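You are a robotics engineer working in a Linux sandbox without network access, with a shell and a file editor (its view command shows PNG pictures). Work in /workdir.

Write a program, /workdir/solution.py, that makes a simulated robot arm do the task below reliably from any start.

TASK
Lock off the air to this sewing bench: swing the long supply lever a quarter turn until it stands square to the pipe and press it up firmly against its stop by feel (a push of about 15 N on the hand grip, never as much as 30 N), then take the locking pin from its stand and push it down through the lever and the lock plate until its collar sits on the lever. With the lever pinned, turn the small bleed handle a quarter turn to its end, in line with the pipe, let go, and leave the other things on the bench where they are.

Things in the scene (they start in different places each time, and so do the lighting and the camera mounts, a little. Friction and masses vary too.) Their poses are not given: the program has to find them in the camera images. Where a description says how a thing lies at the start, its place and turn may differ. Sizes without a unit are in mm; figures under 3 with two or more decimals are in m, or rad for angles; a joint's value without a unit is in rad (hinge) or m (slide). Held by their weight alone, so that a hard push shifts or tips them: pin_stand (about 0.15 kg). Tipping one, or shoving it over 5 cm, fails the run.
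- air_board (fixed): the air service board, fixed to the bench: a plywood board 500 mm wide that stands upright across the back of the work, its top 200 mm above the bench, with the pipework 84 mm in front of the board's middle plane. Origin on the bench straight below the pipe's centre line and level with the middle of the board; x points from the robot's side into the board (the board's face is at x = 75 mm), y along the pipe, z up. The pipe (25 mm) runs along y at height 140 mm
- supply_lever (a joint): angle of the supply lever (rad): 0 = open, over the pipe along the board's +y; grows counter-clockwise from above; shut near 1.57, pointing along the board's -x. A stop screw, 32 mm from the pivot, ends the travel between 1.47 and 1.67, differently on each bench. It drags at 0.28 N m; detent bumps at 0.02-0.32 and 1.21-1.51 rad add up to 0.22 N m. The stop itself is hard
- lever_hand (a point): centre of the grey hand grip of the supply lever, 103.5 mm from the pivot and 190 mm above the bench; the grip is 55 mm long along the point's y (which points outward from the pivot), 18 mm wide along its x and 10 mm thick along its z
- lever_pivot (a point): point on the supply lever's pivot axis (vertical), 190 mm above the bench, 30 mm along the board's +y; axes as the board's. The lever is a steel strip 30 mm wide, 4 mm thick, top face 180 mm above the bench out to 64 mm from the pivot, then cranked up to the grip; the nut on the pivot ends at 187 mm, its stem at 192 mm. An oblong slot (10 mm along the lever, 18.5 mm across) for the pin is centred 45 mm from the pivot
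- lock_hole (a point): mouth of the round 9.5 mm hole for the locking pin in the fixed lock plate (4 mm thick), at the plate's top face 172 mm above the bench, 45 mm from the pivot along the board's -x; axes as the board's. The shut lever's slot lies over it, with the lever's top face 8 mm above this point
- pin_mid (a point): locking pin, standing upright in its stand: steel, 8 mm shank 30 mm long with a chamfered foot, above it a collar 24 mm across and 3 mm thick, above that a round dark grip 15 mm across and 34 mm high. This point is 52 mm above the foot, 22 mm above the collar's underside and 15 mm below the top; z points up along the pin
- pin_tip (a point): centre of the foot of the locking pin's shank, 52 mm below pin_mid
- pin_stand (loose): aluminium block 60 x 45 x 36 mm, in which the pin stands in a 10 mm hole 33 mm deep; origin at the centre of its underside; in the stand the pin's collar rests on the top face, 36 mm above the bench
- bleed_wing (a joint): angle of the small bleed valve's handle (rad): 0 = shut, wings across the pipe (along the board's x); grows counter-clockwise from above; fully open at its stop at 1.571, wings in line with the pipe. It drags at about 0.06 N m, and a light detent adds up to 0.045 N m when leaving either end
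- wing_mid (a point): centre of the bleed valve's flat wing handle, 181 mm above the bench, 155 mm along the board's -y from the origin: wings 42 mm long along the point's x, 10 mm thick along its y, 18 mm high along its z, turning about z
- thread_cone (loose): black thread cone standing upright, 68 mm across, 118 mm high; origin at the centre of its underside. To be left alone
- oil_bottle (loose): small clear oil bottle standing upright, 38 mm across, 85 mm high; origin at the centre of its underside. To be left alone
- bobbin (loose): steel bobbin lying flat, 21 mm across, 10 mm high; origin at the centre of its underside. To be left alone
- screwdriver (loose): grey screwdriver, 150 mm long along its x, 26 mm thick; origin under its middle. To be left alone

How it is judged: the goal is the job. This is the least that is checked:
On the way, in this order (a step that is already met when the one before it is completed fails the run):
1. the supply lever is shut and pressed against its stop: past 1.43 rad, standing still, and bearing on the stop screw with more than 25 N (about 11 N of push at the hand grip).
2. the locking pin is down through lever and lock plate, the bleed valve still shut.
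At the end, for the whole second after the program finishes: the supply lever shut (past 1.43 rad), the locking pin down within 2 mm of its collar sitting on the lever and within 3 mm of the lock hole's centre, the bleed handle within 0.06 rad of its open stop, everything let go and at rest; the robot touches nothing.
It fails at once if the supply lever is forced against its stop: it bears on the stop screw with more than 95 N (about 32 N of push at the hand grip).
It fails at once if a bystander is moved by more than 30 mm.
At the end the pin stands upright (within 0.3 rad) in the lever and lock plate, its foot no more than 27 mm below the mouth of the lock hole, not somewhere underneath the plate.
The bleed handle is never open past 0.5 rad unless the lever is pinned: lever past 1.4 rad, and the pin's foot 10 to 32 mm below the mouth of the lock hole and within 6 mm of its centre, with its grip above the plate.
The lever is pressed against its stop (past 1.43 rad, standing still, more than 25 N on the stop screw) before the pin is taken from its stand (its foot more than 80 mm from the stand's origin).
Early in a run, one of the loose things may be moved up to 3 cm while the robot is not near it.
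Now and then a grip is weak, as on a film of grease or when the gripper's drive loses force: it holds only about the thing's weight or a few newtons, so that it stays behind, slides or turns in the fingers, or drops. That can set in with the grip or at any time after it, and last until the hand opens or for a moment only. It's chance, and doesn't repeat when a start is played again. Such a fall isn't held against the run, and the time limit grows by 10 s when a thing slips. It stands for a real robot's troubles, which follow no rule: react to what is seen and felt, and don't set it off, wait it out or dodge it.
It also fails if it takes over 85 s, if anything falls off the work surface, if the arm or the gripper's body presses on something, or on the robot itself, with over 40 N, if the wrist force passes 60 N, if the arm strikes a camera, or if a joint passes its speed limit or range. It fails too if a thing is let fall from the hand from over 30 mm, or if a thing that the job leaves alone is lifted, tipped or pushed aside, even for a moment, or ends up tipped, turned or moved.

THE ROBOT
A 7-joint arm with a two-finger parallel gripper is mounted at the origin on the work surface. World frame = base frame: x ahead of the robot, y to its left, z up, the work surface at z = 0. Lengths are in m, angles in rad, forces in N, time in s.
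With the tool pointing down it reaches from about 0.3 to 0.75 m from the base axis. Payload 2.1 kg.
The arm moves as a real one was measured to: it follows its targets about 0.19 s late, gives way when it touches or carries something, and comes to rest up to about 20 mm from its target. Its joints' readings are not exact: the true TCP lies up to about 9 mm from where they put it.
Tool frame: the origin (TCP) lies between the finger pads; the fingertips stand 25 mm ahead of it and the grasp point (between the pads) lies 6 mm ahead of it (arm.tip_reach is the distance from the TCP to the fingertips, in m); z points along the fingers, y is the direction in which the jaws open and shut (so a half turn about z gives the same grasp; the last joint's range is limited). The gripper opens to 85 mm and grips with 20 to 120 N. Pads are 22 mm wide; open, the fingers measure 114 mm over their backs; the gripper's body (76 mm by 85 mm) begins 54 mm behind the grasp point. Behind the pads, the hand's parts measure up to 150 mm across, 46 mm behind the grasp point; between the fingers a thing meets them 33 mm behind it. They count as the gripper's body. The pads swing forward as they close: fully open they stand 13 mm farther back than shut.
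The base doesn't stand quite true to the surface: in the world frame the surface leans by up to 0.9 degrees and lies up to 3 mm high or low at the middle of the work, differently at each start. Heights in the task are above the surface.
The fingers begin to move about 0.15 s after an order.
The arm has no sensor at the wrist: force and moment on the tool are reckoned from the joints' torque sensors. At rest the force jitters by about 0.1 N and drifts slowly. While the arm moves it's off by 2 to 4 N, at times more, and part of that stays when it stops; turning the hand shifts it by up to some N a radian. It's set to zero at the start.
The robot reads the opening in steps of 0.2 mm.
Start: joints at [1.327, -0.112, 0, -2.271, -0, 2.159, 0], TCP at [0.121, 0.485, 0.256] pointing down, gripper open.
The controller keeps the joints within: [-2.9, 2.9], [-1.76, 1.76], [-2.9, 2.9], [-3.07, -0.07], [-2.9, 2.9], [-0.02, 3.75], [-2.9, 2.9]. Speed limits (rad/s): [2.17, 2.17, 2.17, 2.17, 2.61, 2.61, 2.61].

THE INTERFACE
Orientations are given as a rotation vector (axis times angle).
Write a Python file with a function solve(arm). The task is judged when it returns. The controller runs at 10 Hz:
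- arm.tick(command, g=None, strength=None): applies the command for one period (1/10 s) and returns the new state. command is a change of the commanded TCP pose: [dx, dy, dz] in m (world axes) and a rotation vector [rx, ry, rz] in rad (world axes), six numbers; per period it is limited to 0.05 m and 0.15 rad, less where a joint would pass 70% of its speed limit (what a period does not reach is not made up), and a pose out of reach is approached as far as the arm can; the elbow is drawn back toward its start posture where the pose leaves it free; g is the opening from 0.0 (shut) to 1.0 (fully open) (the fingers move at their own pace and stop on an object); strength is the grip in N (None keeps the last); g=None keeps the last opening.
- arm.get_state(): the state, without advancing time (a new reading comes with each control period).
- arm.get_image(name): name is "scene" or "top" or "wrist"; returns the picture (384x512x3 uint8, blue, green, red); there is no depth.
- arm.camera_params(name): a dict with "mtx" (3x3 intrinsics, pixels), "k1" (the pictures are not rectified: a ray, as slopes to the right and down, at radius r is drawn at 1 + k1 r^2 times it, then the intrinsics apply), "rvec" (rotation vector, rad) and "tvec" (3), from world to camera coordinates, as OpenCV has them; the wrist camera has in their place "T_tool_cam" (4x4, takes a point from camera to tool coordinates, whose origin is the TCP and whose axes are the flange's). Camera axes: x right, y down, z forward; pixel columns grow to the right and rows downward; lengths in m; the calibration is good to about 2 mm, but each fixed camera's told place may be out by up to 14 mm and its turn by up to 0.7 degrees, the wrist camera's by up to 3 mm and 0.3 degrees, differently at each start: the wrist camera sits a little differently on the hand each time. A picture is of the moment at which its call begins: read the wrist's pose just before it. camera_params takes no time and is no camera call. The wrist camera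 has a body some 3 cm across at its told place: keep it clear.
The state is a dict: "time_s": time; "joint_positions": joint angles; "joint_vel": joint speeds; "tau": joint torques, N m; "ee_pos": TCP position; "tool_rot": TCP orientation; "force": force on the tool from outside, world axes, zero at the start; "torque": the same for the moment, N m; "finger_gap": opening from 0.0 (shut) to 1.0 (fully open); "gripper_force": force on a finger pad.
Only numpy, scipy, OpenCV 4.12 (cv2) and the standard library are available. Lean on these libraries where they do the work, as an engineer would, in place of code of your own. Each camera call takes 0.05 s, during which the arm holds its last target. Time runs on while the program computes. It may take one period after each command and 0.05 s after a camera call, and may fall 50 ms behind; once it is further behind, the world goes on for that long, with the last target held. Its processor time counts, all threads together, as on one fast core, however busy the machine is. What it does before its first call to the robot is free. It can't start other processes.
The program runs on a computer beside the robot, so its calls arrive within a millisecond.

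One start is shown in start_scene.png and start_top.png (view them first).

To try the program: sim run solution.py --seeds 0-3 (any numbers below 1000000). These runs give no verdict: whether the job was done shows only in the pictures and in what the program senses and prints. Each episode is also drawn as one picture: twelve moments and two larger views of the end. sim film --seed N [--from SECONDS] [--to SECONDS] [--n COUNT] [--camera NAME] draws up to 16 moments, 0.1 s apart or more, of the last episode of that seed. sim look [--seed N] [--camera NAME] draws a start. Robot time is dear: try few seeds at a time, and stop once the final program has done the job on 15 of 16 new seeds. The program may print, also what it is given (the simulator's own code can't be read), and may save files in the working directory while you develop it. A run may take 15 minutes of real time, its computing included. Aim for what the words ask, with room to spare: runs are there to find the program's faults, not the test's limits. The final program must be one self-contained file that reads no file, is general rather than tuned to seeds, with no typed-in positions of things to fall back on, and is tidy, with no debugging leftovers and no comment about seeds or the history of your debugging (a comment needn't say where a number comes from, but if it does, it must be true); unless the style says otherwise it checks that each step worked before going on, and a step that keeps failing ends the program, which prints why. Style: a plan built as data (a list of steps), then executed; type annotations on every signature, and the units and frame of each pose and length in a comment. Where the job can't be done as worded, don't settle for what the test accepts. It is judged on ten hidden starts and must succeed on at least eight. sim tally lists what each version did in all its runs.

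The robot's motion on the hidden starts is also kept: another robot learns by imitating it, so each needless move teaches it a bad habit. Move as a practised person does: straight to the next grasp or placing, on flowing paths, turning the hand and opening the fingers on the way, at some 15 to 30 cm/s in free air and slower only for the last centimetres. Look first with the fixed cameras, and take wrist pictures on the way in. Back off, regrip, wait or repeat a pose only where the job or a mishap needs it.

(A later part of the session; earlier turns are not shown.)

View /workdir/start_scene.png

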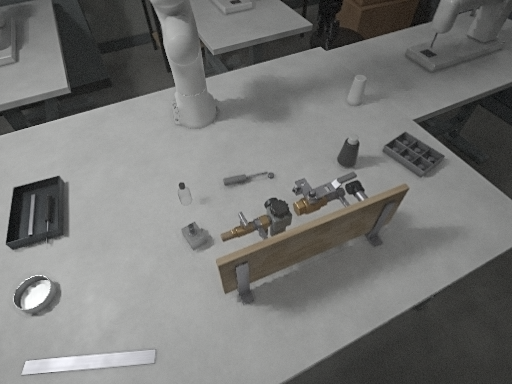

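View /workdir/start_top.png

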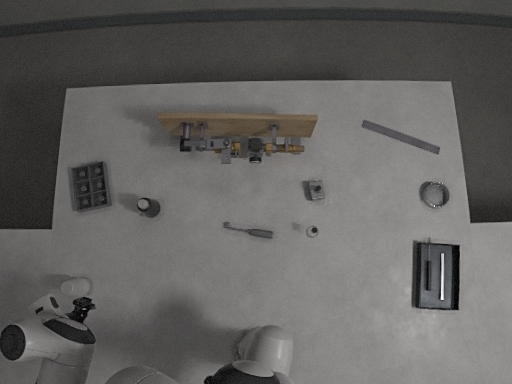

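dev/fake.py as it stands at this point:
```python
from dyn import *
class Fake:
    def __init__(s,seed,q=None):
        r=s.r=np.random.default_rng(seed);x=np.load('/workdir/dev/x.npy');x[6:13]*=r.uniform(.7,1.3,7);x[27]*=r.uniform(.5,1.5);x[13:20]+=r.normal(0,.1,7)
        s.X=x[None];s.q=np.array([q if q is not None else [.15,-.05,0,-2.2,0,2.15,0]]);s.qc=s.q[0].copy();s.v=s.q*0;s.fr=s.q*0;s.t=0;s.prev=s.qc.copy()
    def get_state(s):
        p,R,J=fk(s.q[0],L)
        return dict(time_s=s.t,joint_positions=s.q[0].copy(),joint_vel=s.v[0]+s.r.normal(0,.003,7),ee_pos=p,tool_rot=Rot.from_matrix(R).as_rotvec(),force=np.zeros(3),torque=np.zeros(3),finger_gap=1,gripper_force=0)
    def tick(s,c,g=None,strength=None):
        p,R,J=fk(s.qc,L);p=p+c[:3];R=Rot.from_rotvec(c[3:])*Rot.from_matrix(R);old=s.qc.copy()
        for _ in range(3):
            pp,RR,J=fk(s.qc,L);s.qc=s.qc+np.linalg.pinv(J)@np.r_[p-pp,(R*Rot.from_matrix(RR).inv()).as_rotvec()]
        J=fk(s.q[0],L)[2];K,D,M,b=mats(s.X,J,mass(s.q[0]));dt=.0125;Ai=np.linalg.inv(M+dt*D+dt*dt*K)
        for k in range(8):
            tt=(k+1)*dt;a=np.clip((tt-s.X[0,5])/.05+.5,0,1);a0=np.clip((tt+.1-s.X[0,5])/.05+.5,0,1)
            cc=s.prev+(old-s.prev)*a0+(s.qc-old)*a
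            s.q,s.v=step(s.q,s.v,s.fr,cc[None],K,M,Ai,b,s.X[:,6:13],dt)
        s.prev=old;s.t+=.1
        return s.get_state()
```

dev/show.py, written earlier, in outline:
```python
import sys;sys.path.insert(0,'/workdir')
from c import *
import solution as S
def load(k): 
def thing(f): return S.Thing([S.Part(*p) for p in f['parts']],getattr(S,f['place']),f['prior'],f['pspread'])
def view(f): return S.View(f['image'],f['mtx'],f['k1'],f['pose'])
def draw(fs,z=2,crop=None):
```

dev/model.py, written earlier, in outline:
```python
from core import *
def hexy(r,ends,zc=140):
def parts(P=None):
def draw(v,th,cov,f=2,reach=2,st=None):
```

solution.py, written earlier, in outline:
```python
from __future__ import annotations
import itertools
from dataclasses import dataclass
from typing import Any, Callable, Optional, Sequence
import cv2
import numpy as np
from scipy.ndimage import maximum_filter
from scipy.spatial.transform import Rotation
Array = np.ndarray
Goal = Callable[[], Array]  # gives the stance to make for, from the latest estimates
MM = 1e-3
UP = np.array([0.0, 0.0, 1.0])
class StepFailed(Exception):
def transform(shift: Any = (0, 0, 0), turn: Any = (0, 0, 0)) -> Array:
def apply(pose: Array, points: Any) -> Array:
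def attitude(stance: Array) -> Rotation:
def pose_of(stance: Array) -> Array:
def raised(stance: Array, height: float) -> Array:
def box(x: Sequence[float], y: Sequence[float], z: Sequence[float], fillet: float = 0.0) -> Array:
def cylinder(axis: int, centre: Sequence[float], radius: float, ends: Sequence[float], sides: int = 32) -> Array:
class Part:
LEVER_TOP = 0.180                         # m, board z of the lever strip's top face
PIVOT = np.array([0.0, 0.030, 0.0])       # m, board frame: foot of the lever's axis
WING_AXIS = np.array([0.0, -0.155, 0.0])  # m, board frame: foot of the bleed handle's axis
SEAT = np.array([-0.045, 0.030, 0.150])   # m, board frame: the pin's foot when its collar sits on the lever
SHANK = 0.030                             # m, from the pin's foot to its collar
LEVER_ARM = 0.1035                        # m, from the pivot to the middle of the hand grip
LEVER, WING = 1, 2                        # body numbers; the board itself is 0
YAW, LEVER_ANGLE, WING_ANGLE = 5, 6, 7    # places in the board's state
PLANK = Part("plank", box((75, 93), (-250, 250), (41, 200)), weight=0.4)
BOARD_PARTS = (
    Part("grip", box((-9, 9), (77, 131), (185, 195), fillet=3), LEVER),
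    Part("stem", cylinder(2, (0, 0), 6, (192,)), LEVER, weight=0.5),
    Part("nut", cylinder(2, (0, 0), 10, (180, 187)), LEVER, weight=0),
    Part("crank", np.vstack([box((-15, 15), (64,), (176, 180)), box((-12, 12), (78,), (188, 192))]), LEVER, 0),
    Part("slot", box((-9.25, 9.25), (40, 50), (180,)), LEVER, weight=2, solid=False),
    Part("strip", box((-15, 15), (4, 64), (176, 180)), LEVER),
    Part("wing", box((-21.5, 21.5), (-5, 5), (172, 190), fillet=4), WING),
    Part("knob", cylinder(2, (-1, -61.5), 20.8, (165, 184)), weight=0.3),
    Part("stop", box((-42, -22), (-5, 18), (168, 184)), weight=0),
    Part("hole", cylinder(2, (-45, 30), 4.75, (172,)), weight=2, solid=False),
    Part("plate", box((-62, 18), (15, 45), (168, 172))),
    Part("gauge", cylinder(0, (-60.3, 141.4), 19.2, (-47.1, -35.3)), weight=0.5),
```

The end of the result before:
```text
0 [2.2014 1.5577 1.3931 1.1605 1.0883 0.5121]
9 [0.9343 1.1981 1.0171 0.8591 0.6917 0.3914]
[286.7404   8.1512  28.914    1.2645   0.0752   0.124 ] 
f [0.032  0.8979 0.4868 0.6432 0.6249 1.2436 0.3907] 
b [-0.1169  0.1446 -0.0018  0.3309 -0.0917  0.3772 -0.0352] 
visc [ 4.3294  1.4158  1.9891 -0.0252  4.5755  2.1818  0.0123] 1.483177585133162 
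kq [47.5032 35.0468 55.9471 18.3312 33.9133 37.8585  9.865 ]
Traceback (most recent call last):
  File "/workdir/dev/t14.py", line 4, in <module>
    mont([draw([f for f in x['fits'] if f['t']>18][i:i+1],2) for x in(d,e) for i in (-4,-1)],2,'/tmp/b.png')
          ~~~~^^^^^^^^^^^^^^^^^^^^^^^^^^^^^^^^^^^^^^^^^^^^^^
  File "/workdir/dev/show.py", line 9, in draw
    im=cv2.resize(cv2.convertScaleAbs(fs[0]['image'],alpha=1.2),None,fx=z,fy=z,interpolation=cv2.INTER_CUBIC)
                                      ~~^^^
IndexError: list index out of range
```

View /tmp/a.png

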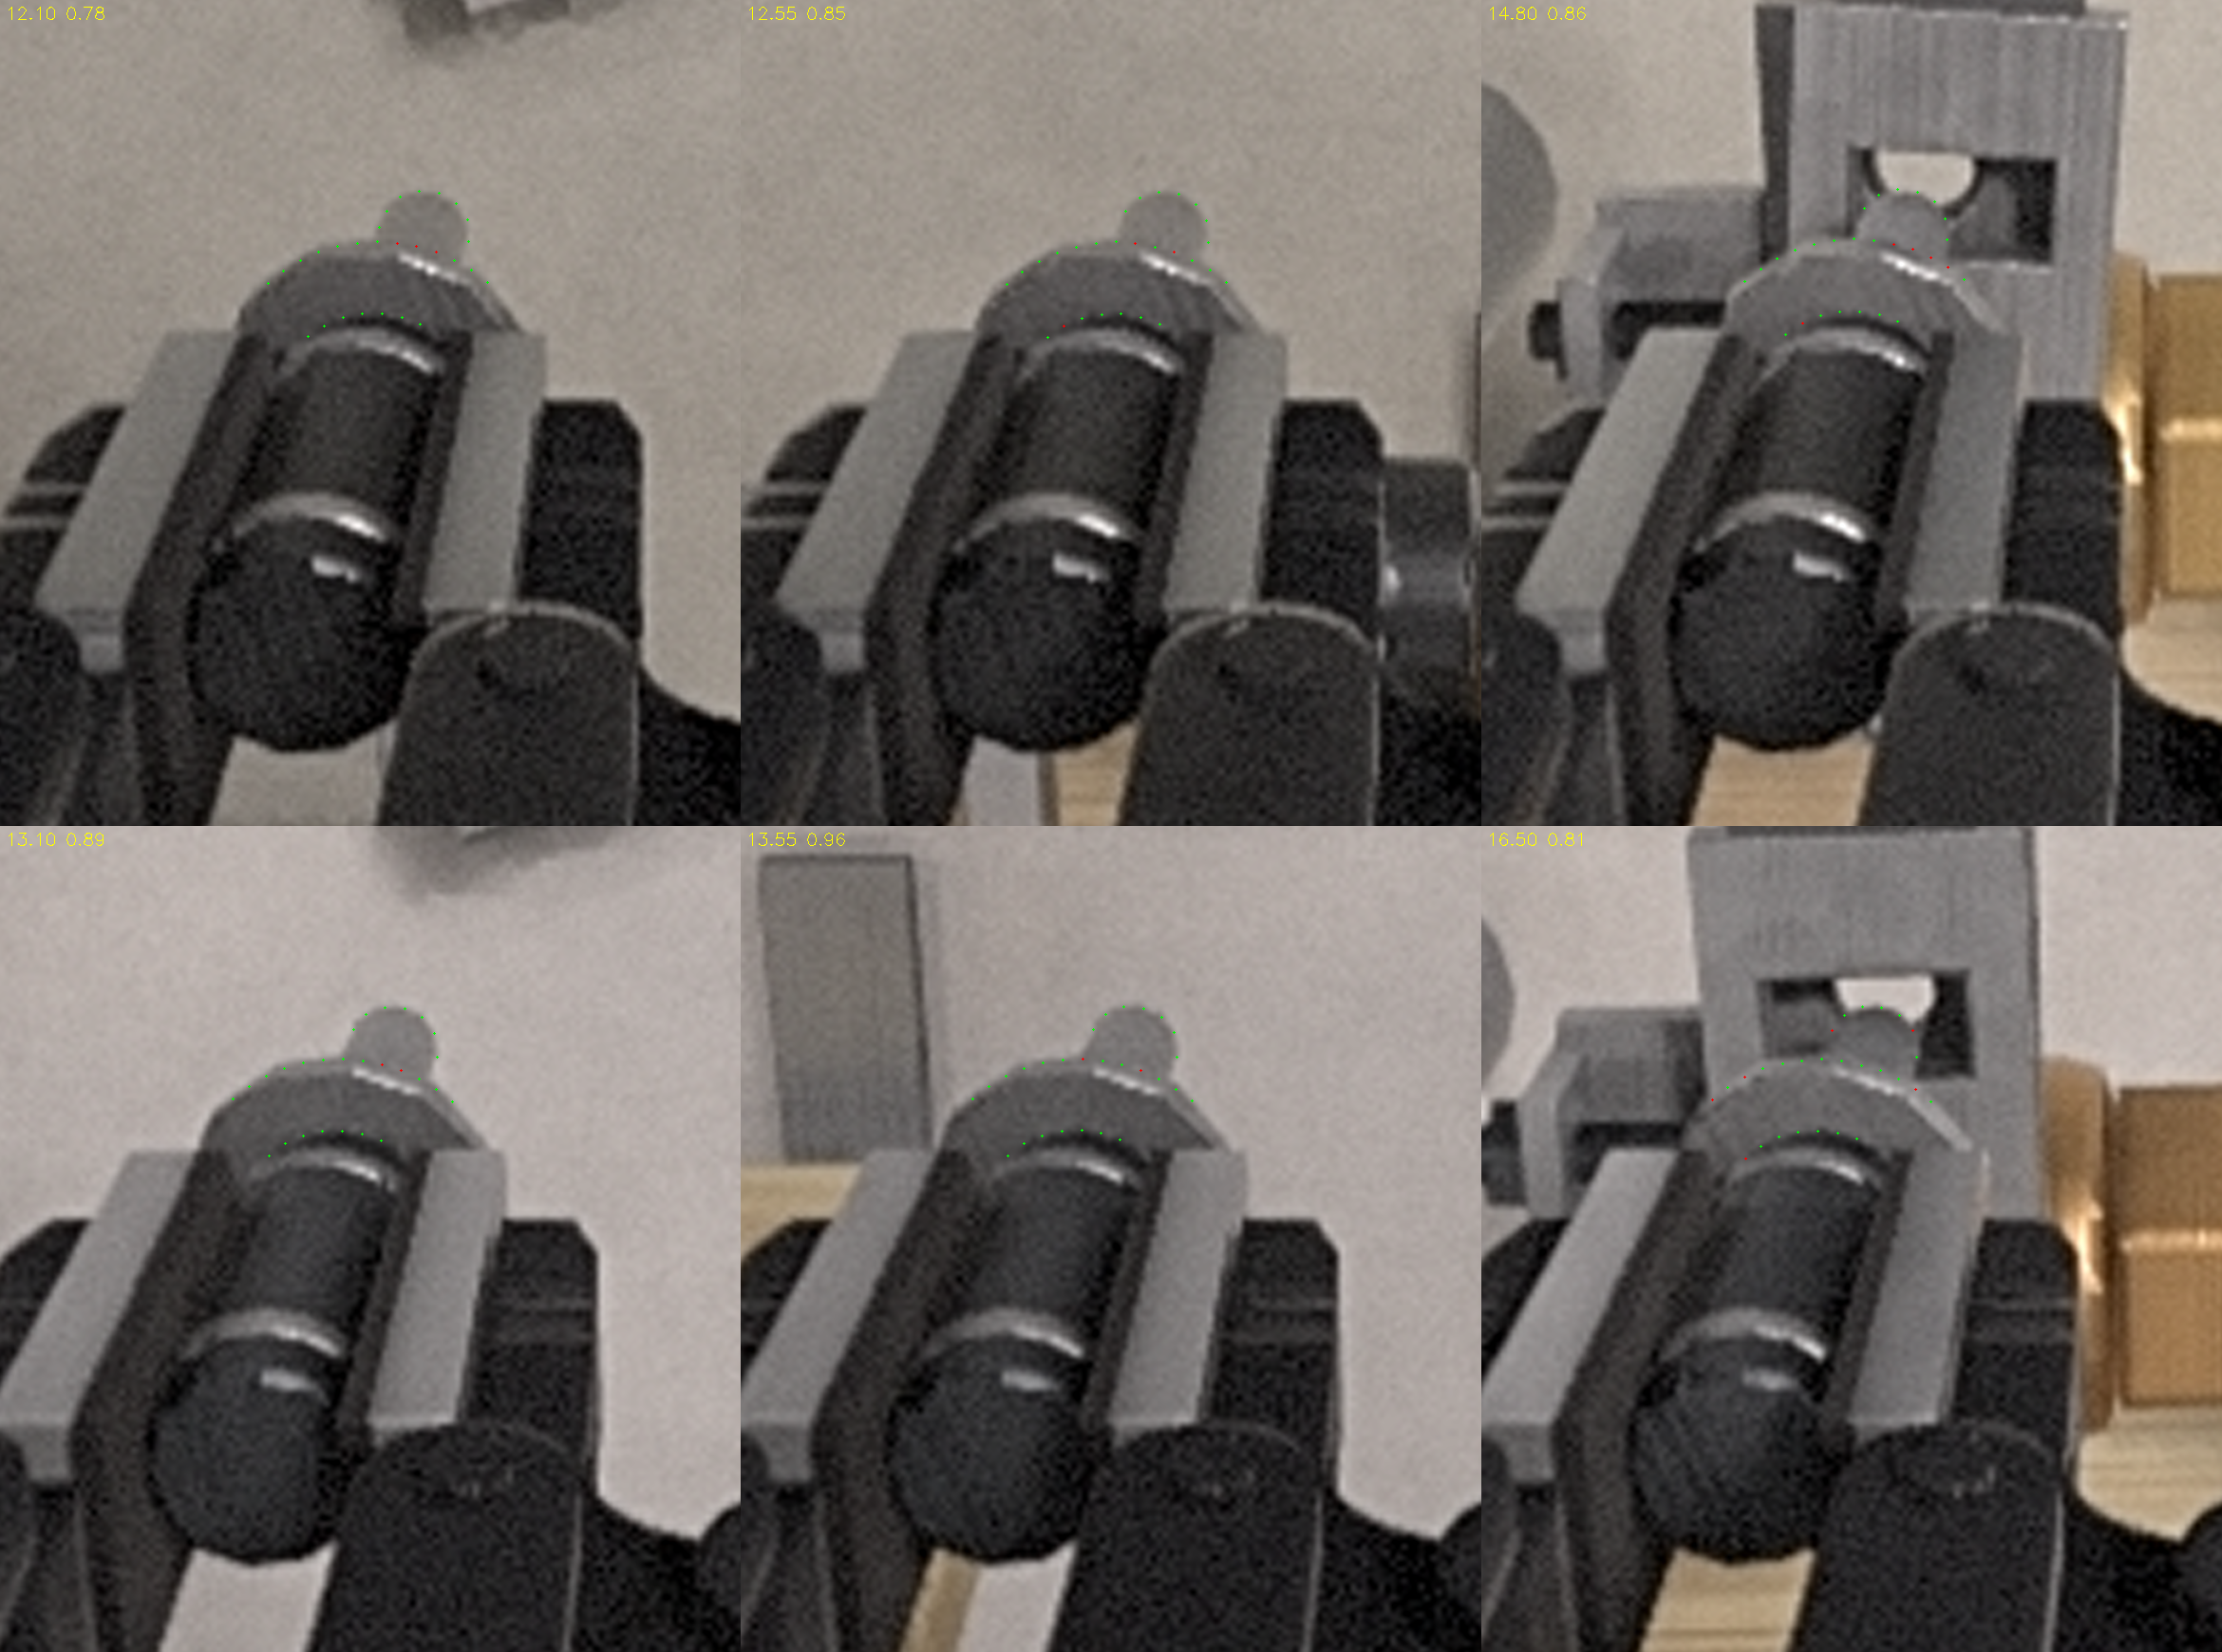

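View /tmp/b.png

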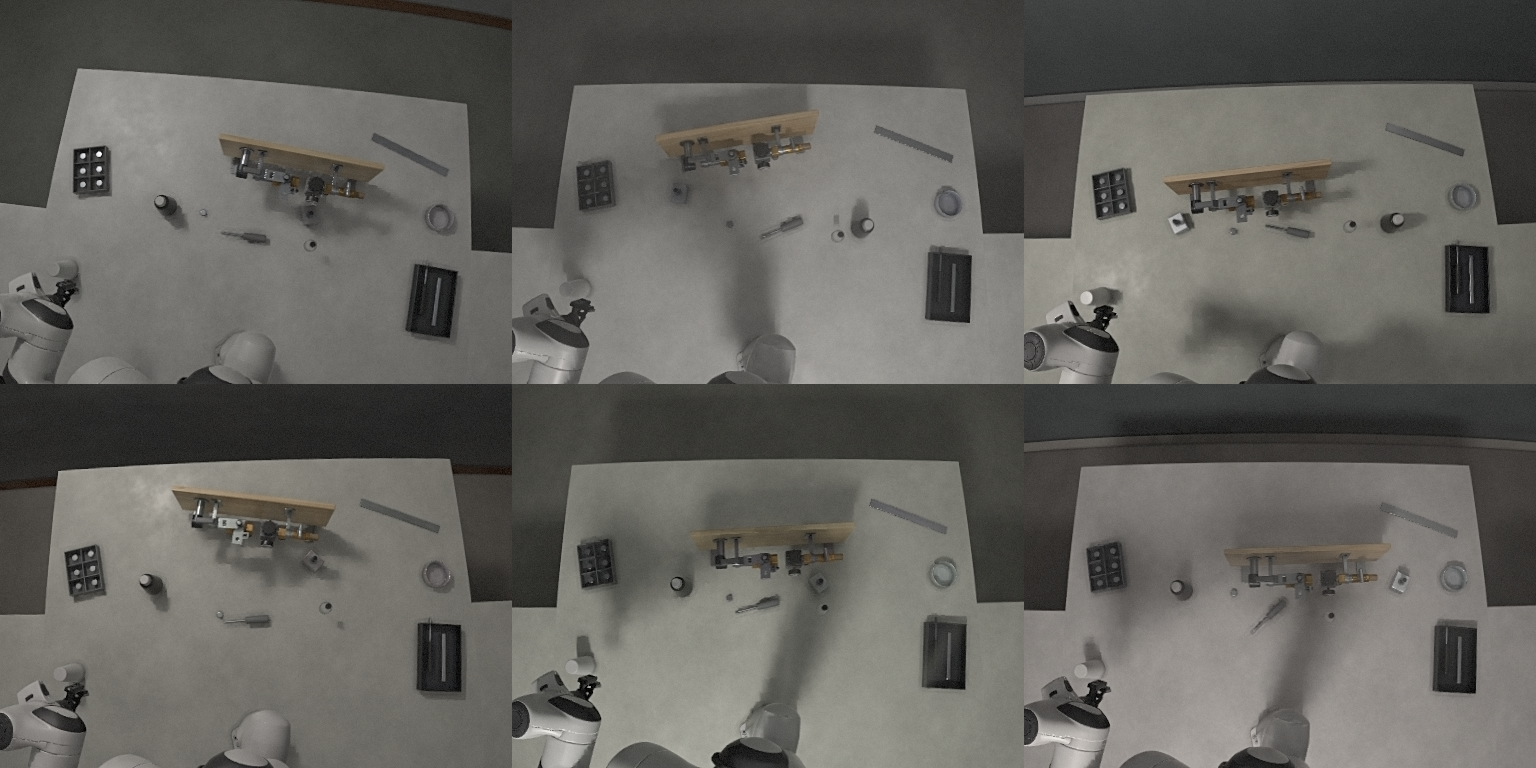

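```bash
cd /workdir/dev; cat > t15.py <<'E'
import sys;sys.path.insert(0,'/workdir')
from fake import *
import solution as S, itertools
from solution import *
X1=np.load('x.npy');X2=np.load('x2.npy')
class F2(Fake):
    def __init__(s,seed):
        super().__init__(seed,[.15,-.05,0,-2.2,0,2.15,0]);r=s.r;x=(X2 if seed%2 else X1).copy();x[6]=.25;x[8]=.3;x[6:13]*=r.uniform(.8,1.2,7);x[27]*=r.uniform(.7,1.3);x[13:20]+=r.normal(0,.06,7);s.X=x[None]
    def camera_params(s,n):return dict(T_tool_cam=np.eye(4))
def make(frac,eps,ki,pred,ob,kp,ff):
    def servo(self,target,free,push):
        tcp, speeds, wanted = self.state["ee_pos"], self.state["joint_vel"], attitude(target)
        jac = jacobian(self.state["joint_positions"], tcp);inverse = np.linalg.pinv(jac)
        twist = (wanted * Rotation.from_rotvec(self.state["tool_rot"]).inv()).as_rotvec()
        vt=inverse[:,:3]@(target[:3]-getattr(self,'lt',target)[:3])/.1;self.lt=target
        to_go = inverse @ np.r_[target[:3] - tcp, twist - np.clip(twist, -ob, ob)] - pred * speeds+ff*vt
        way = np.clip(to_go / eps, -1, 1)
        self.effort *= np.where((self.effort * way >= 0), 1.0, 0.5)
        self.effort = np.clip(self.effort + ki * FR * way * (np.abs(speeds) < 0.012),-0.8 * FR, 0.8 * FR)
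        torque = frac * FR * way + self.effort - BI + jac[:3].T @ (push + 1.9 * UP)
        offset = jac @ np.linalg.solve(KJ + jac.T @ KT @ jac, torque)
        place, turn = self.sent
        change = np.r_[target[:3] + offset[:3] - place,(Rotation.from_rotvec(offset[3:]) * wanted * turn.inv()).as_rotvec()]
        self.sent = place + change[:3], Rotation.from_rotvec(change[3:]) * turn
        self.state = self.arm.tick(change)
    return servo
KJ=np.diag([70.,52,82,36,52,54,16]);KT=np.diag([400.,400,400,13,13,13]);FR=np.array([.48,1.3,.56,1.2,.85,1.8,.56]);BI=np.array([0,.27,0,.52,0,.38,-.07])
def ev(c):
    Hand.servo=make(*c);out=[]
    for seed in range(16):
        h=Hand(F2(seed));g=h.aim.copy();g[3:]=[.15,0,0];g[:3]+=[.03*np.cos(seed),.12*(-1)**(seed//2),0]
        h.move(lambda:g,.26);g=raised(g,-.03);h.move(lambda:g,.08);t0=h.state['time_s'];h.reach(lambda:g,.0007,.004,patience=3);ts=h.state['time_s']-t0;E=[]
        for i in range(1,13):
            h.step(raised(g,-.0025*i));E.append((h.stance()-g)[:3])
        E=np.array(E)*1e3;m=(E[:,2]<-3)&(E[:,2]>-16);out.append([ts,np.hypot(*E[m,:2].T).max(),np.diff(E[4:,2]).std()])
    out=np.array(out);return c,out.mean(0).round(2),np.percentile(out,90,axis=0).round(2)
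import multiprocessing as mp
cfg=list(itertools.product((.65,.8),(.0015,.003),(.08,.15),(.12,),(.004,.01),(0,),(0,.1)))
for o in sorted(mp.get_context('fork').Pool(4).map(ev,cfg),key=lambda o:o[1][1]+o[1][0]/2):print(*o)
E
OMP_NUM_THREADS=1 python3 t15.py
cat > cal.py <<'E'
from show import *
from solution import box,cylinder,Part,MM
def bundle(F,SPEC,sp,reaches=(3,3,2,2,2,2,2),prior=1.):
    P={s[0]:list(map(float,s[2])) for s in SPEC};idx=[(k,s[0],j) for k,s in enumerate(SPEC) if s[3] for j in range(len(s[3])) if s[3][j]]
    parts=lambda:[Part(n,b(P[n]),body,1. if fr is not None else 0.,sol) for n,b,p,fr,body,sol in SPEC]
    X=[f['state'].copy() for f in F];V=[view(f) for f in F]
    for reach in reaches:
        H=np.eye(len(idx))/2**2;g=np.zeros(len(idx));pa=parts();hit={};loc=[]
        for f,v,s in zip(F,V,X):
            pl=getattr(S,f['place']);poses=pl(s);use=[p for p in pa if p.name not in f.get('skip',())];line=S.outline(v,use,poses,f['covers'],3.5);spv=np.array(sp[f['place']])
            if len(line.points)<15: loc.append(None);continue
            off,cl=S.nearest_edges(v,line,reach)
            A=np.stack([((v.project(line.placed(pl(s+st)))-line.pixels)*line.normals).sum(1)/1e-5 for st in 1e-5*np.eye(len(s))],1)*spv
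            B=np.zeros((len(off),len(idx)))
            for c,(k,n,j) in enumerate(idx):
                m=line.names==n
                if not m.any():continue
                p=list(P[n]);p[j]+=.05;T=poses[SPEC[k][4]];sup=lambda cl_:(v.project(S.apply(T,cl_))@line.normals[m].T).max(0)
                B[m,c]=(sup(SPEC[k][1](p))-sup(pa[k].cloud))/.05
            w=cl/(1+(off/(.5*reach))**2)**2
            Haa=A.T@(A*w[:,None])+np.eye(len(s))*prior;Hab=A.T@(B*w[:,None]);ga=A.T@(w*off)-prior*(s-f['state'])/spv;Hi=np.linalg.inv(Haa)
            H+=B.T@(B*w[:,None])-Hab.T@Hi@Hab;g+=B.T@(w*off)-Hab.T@Hi@ga;loc.append((Hi,Hab,ga,spv))
            for k in set(line.names):hit.setdefault(k,[]).append(((abs(off)<1.2)&(cl>.3))[line.names==k])
        d=np.linalg.solve(H,g)
        for c,(k,n,j) in enumerate(idx):P[n][j]+=d[c]
        for s,l in zip(X,loc):
            if l:s+=l[0]@(l[2]-l[1]@d)*l[3]
    for n in P:print(n,np.round(P[n],2),np.concatenate(hit[n]).mean().round(2) if n in hit else '')
    return [dict(f,state=x,parts=[(p.name,p.cloud,p.body,p.weight,p.solid) for p in parts() if p.name not in f.get('skip',())]) for f,x in zip(F,X)]
if __name__=='__main__':
    F=[]
    for k in('9909','1126','1202'):
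        for f in load(k)['fits']:
            if f['place']=='place_held_pin' and k!='9909':F.append(dict(f,covers=[box((-11,11),(-21,-7),(-15,24)),box((-19,19),(-40,-6),(-40,-14))],skip=('stand',)))
            if f['place']=='place_stand' and f['share']>.65 and k!='9909':F.append(dict(f,skip=('shank',)))
    c=lambda r,z:cylinder(2,(0,0),r,z)
    SPEC=[('head',lambda p:np.vstack([c(7.4,(p[0],65.5)),c(p[1],(67,))]),[61,6.2],[1,1],0,True),
      ('waist',lambda p:c(7.4,(p[0],60)),[39],[1],0,True),('neck',lambda p:c(7.4,(p[0],38)),[33],[1],0,True),
      ('collar',lambda p:c(p[0],(30,33)),[11.9],[1],0,True),('shank',lambda p:np.vstack([c(p[0],(p[1],30)),c(2.5,(0,))]),[4,1.5],[1,1],0,True),
      ('stand',lambda p:box((-p[0],p[0]),(-p[1],p[1]),(-6,30),1),[30,22.5],[1,1],1,True)]
    G=bundle(F,SPEC,dict(place_held_pin=[.001,.0005,.0007,.01,.005],place_stand=[.002,.002,.001,.02,.0005,.0005]))
    h=[g for g in G if 'held' in g['place']];s=[g for g in G if 'stand' in g['place']]
    mont([draw([f],6,(130,200,260,345)) for f in (h[2],h[-1],s[-1])],3)
    print('--board');F=[f for k in('9909','1126','1202') for f in load(k)['fits'] if f['place']=='place_board' and f['t']>0 and f['share']>.5 and len(f['hits'])>150]
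    from model import SPEC
    SPEC=[list(s) for s in SPEC];init=dict(grip=[9,77,131,185,195],wing=[21.5,5],knob=[-1,-61.5,20.8,165,184],gauge=[-60.3,141.4,19.2,-47.1,-35.3],hex=[20.3,-10.3,70],elbow=[16,149.7,182],nozzle=[10,-215.4,-185],plate=[-62,18,15],board=[41],stem=[6,192])
    for s in SPEC:s[2]=init.get(s[0],s[2])
    G=bundle(F,SPEC,dict(place_board=[.003,.003,.003,.01,.01,.01,.02,.05]),(4,4,3,3,2,2,2))
    w=[g for g in G if g['t']>17.5];mont([draw([g]) for g in (w[1],w[4],w[7],w[-3],w[-2],w[-1])],2,'/tmp/b.png')
E
python3 cal.py
```

View /tmp/a.png

View /tmp/b.png

```text
(0.8, 0.0015, 0.08, 0.12, 0.004, 0, 0.1) [0.76 0.78 0.17] [1.2  1.46 0.22]
(0.8, 0.003, 0.08, 0.12, 0.004, 0, 0.1) [0.89 0.73 0.19] [1.45 1.18 0.22]
(0.8, 0.003, 0.08, 0.12, 0.01, 0, 0.1) [0.71 0.83 0.2 ] [1.15 1.29 0.24]
(0.65, 0.0015, 0.08, 0.12, 0.004, 0, 0) [0.84 0.77 0.21] [1.4  1.26 0.27]
(0.8, 0.0015, 0.08, 0.12, 0.01, 0, 0.1) [0.71 0.88 0.19] [1.15 1.52 0.23]
(0.8, 0.0015, 0.08, 0.12, 0.004, 0, 0) [0.9  0.81 0.22] [1.4  1.42 0.3 ]
(0.8, 0.003, 0.15, 0.12, 0.004, 0, 0.1) [0.66 0.94 0.29] [0.85 1.38 0.35]
(0.65, 0.0015, 0.08, 0.12, 0.004, 0, 0.1) [0.89 0.84 0.19] [1.45 1.31 0.25]
(0.8, 0.003, 0.08, 0.12, 0.004, 0, 0) [0.82 0.9  0.24] [1.35 1.41 0.29]
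(0.8, 0.0015, 0.15, 0.12, 0.004, 0, 0.1) [0.63 1.01 0.24] [1.05 1.57 0.31]
(0.65, 0.0015, 0.15, 0.12, 0.01, 0, 0.1) [0.63 1.04 0.25] [1.   1.54 0.29]
(0.8, 0.0015, 0.15, 0.12, 0.004, 0, 0) [0.69 1.01 0.35] [1.15 1.69 0.48]
(0.8, 0.0015, 0.08, 0.12, 0.01, 0, 0) [0.78 0.97 0.24] [1.2  1.53 0.31]
(0.65, 0.003, 0.15, 0.12, 0.004, 0, 0.1) [0.76 0.99 0.25] [1.05 1.52 0.29]
(0.8, 0.003, 0.15, 0.12, 0.01, 0, 0.1) [0.58 1.1  0.3 ] [0.85 1.58 0.37]
(0.65, 0.003, 0.15, 0.12, 0.004, 0, 0) [0.71 1.04 0.32] [1.15 1.77 0.45]
(0.65, 0.0015, 0.08, 0.12, 0.01, 0, 0) [0.92 0.94 0.21] [1.5  1.65 0.24]
(0.65, 0.0015, 0.15, 0.12, 0.004, 0, 0) [0.74 1.03 0.33] [1.   1.73 0.51]
(0.65, 0.0015, 0.15, 0.12, 0.004, 0, 0.1) [0.73 1.04 0.22] [1.2  1.56 0.28]
(0.8, 0.0015, 0.15, 0.12, 0.01, 0, 0) [0.73 1.04 0.42] [1.2  1.58 0.6 ]
(0.65, 0.0015, 0.08, 0.12, 0.01, 0, 0.1) [1.   0.91 0.19] [1.5  1.42 0.24]
(0.65, 0.003, 0.08, 0.12, 0.01, 0, 0.1) [1.09 0.89 0.18] [2.3  1.25 0.22]
(0.65, 0.003, 0.15, 0.12, 0.01, 0, 0.1) [0.69 1.09 0.28] [1.05 1.48 0.36]
(0.65, 0.0015, 0.15, 0.12, 0.01, 0, 0) [0.73 1.08 0.33] [1.   1.65 0.45]
(0.8, 0.003, 0.08, 0.12, 0.01, 0, 0) [0.84 1.03 0.28] [1.35 1.51 0.41]
(0.8, 0.0015, 0.15, 0.12, 0.01, 0, 0.1) [0.66 1.14 0.27] [1.15 1.65 0.35]
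(0.65, 0.003, 0.08, 0.12, 0.004, 0, 0.1) [1.13 0.93 0.17] [1.95 1.59 0.24]
(0.65, 0.003, 0.08, 0.12, 0.01, 0, 0) [1.18 0.98 0.24] [2.4  1.6  0.28]
(0.65, 0.003, 0.15, 0.12, 0.01, 0, 0) [0.77 1.2  0.33] [1.25 1.78 0.43]
(0.65, 0.003, 0.08, 0.12, 0.004, 0, 0) [1.25 1.02 0.22] [2.35 1.75 0.29]
(0.8, 0.003, 0.15, 0.12, 0.004, 0, 0) [0.73 1.33 0.39] [1.4  2.14 0.52]
(0.8, 0.003, 0.15, 0.12, 0.01, 0, 0) [0.76 1.34 0.44] [1.1  1.92 0.57]
head [62.24  6.32] 0.9
waist [39.49] 0.83
neck [33.63] 0.9
collar [11.9] 0.76
shank [3.92 1.63] 0.75
stand [30.43 22.63] 0.89
--board
grip [  8.81  78.3  131.63 185.   195.  ] 0.94
stem [  6.19 192.  ] 0.94
nut [10.] 
crank [12. 78.] 
slot [ 9.61 40.27 50.67] 0.9
strip [15.05  4.37 64.  ] 0.84
wing [21.69  5.08] 0.88
knob [ -1.07 -61.47  21.19 165.   182.83] 0.65
screw [] 
hole [4.86] 0.88
plate [-62.33  17.82  14.92] 0.95
gauge [-60.23 140.18  19.32 -47.02 -34.92] 0.8
hex [ 20.41 -10.13  70.29] 0.82
elbow [ 15.86 150.01 182.67] 0.79
nozzle [  10.17 -214.06 -185.  ] 0.77
pipe [] 
board [37.88] 0.89
```

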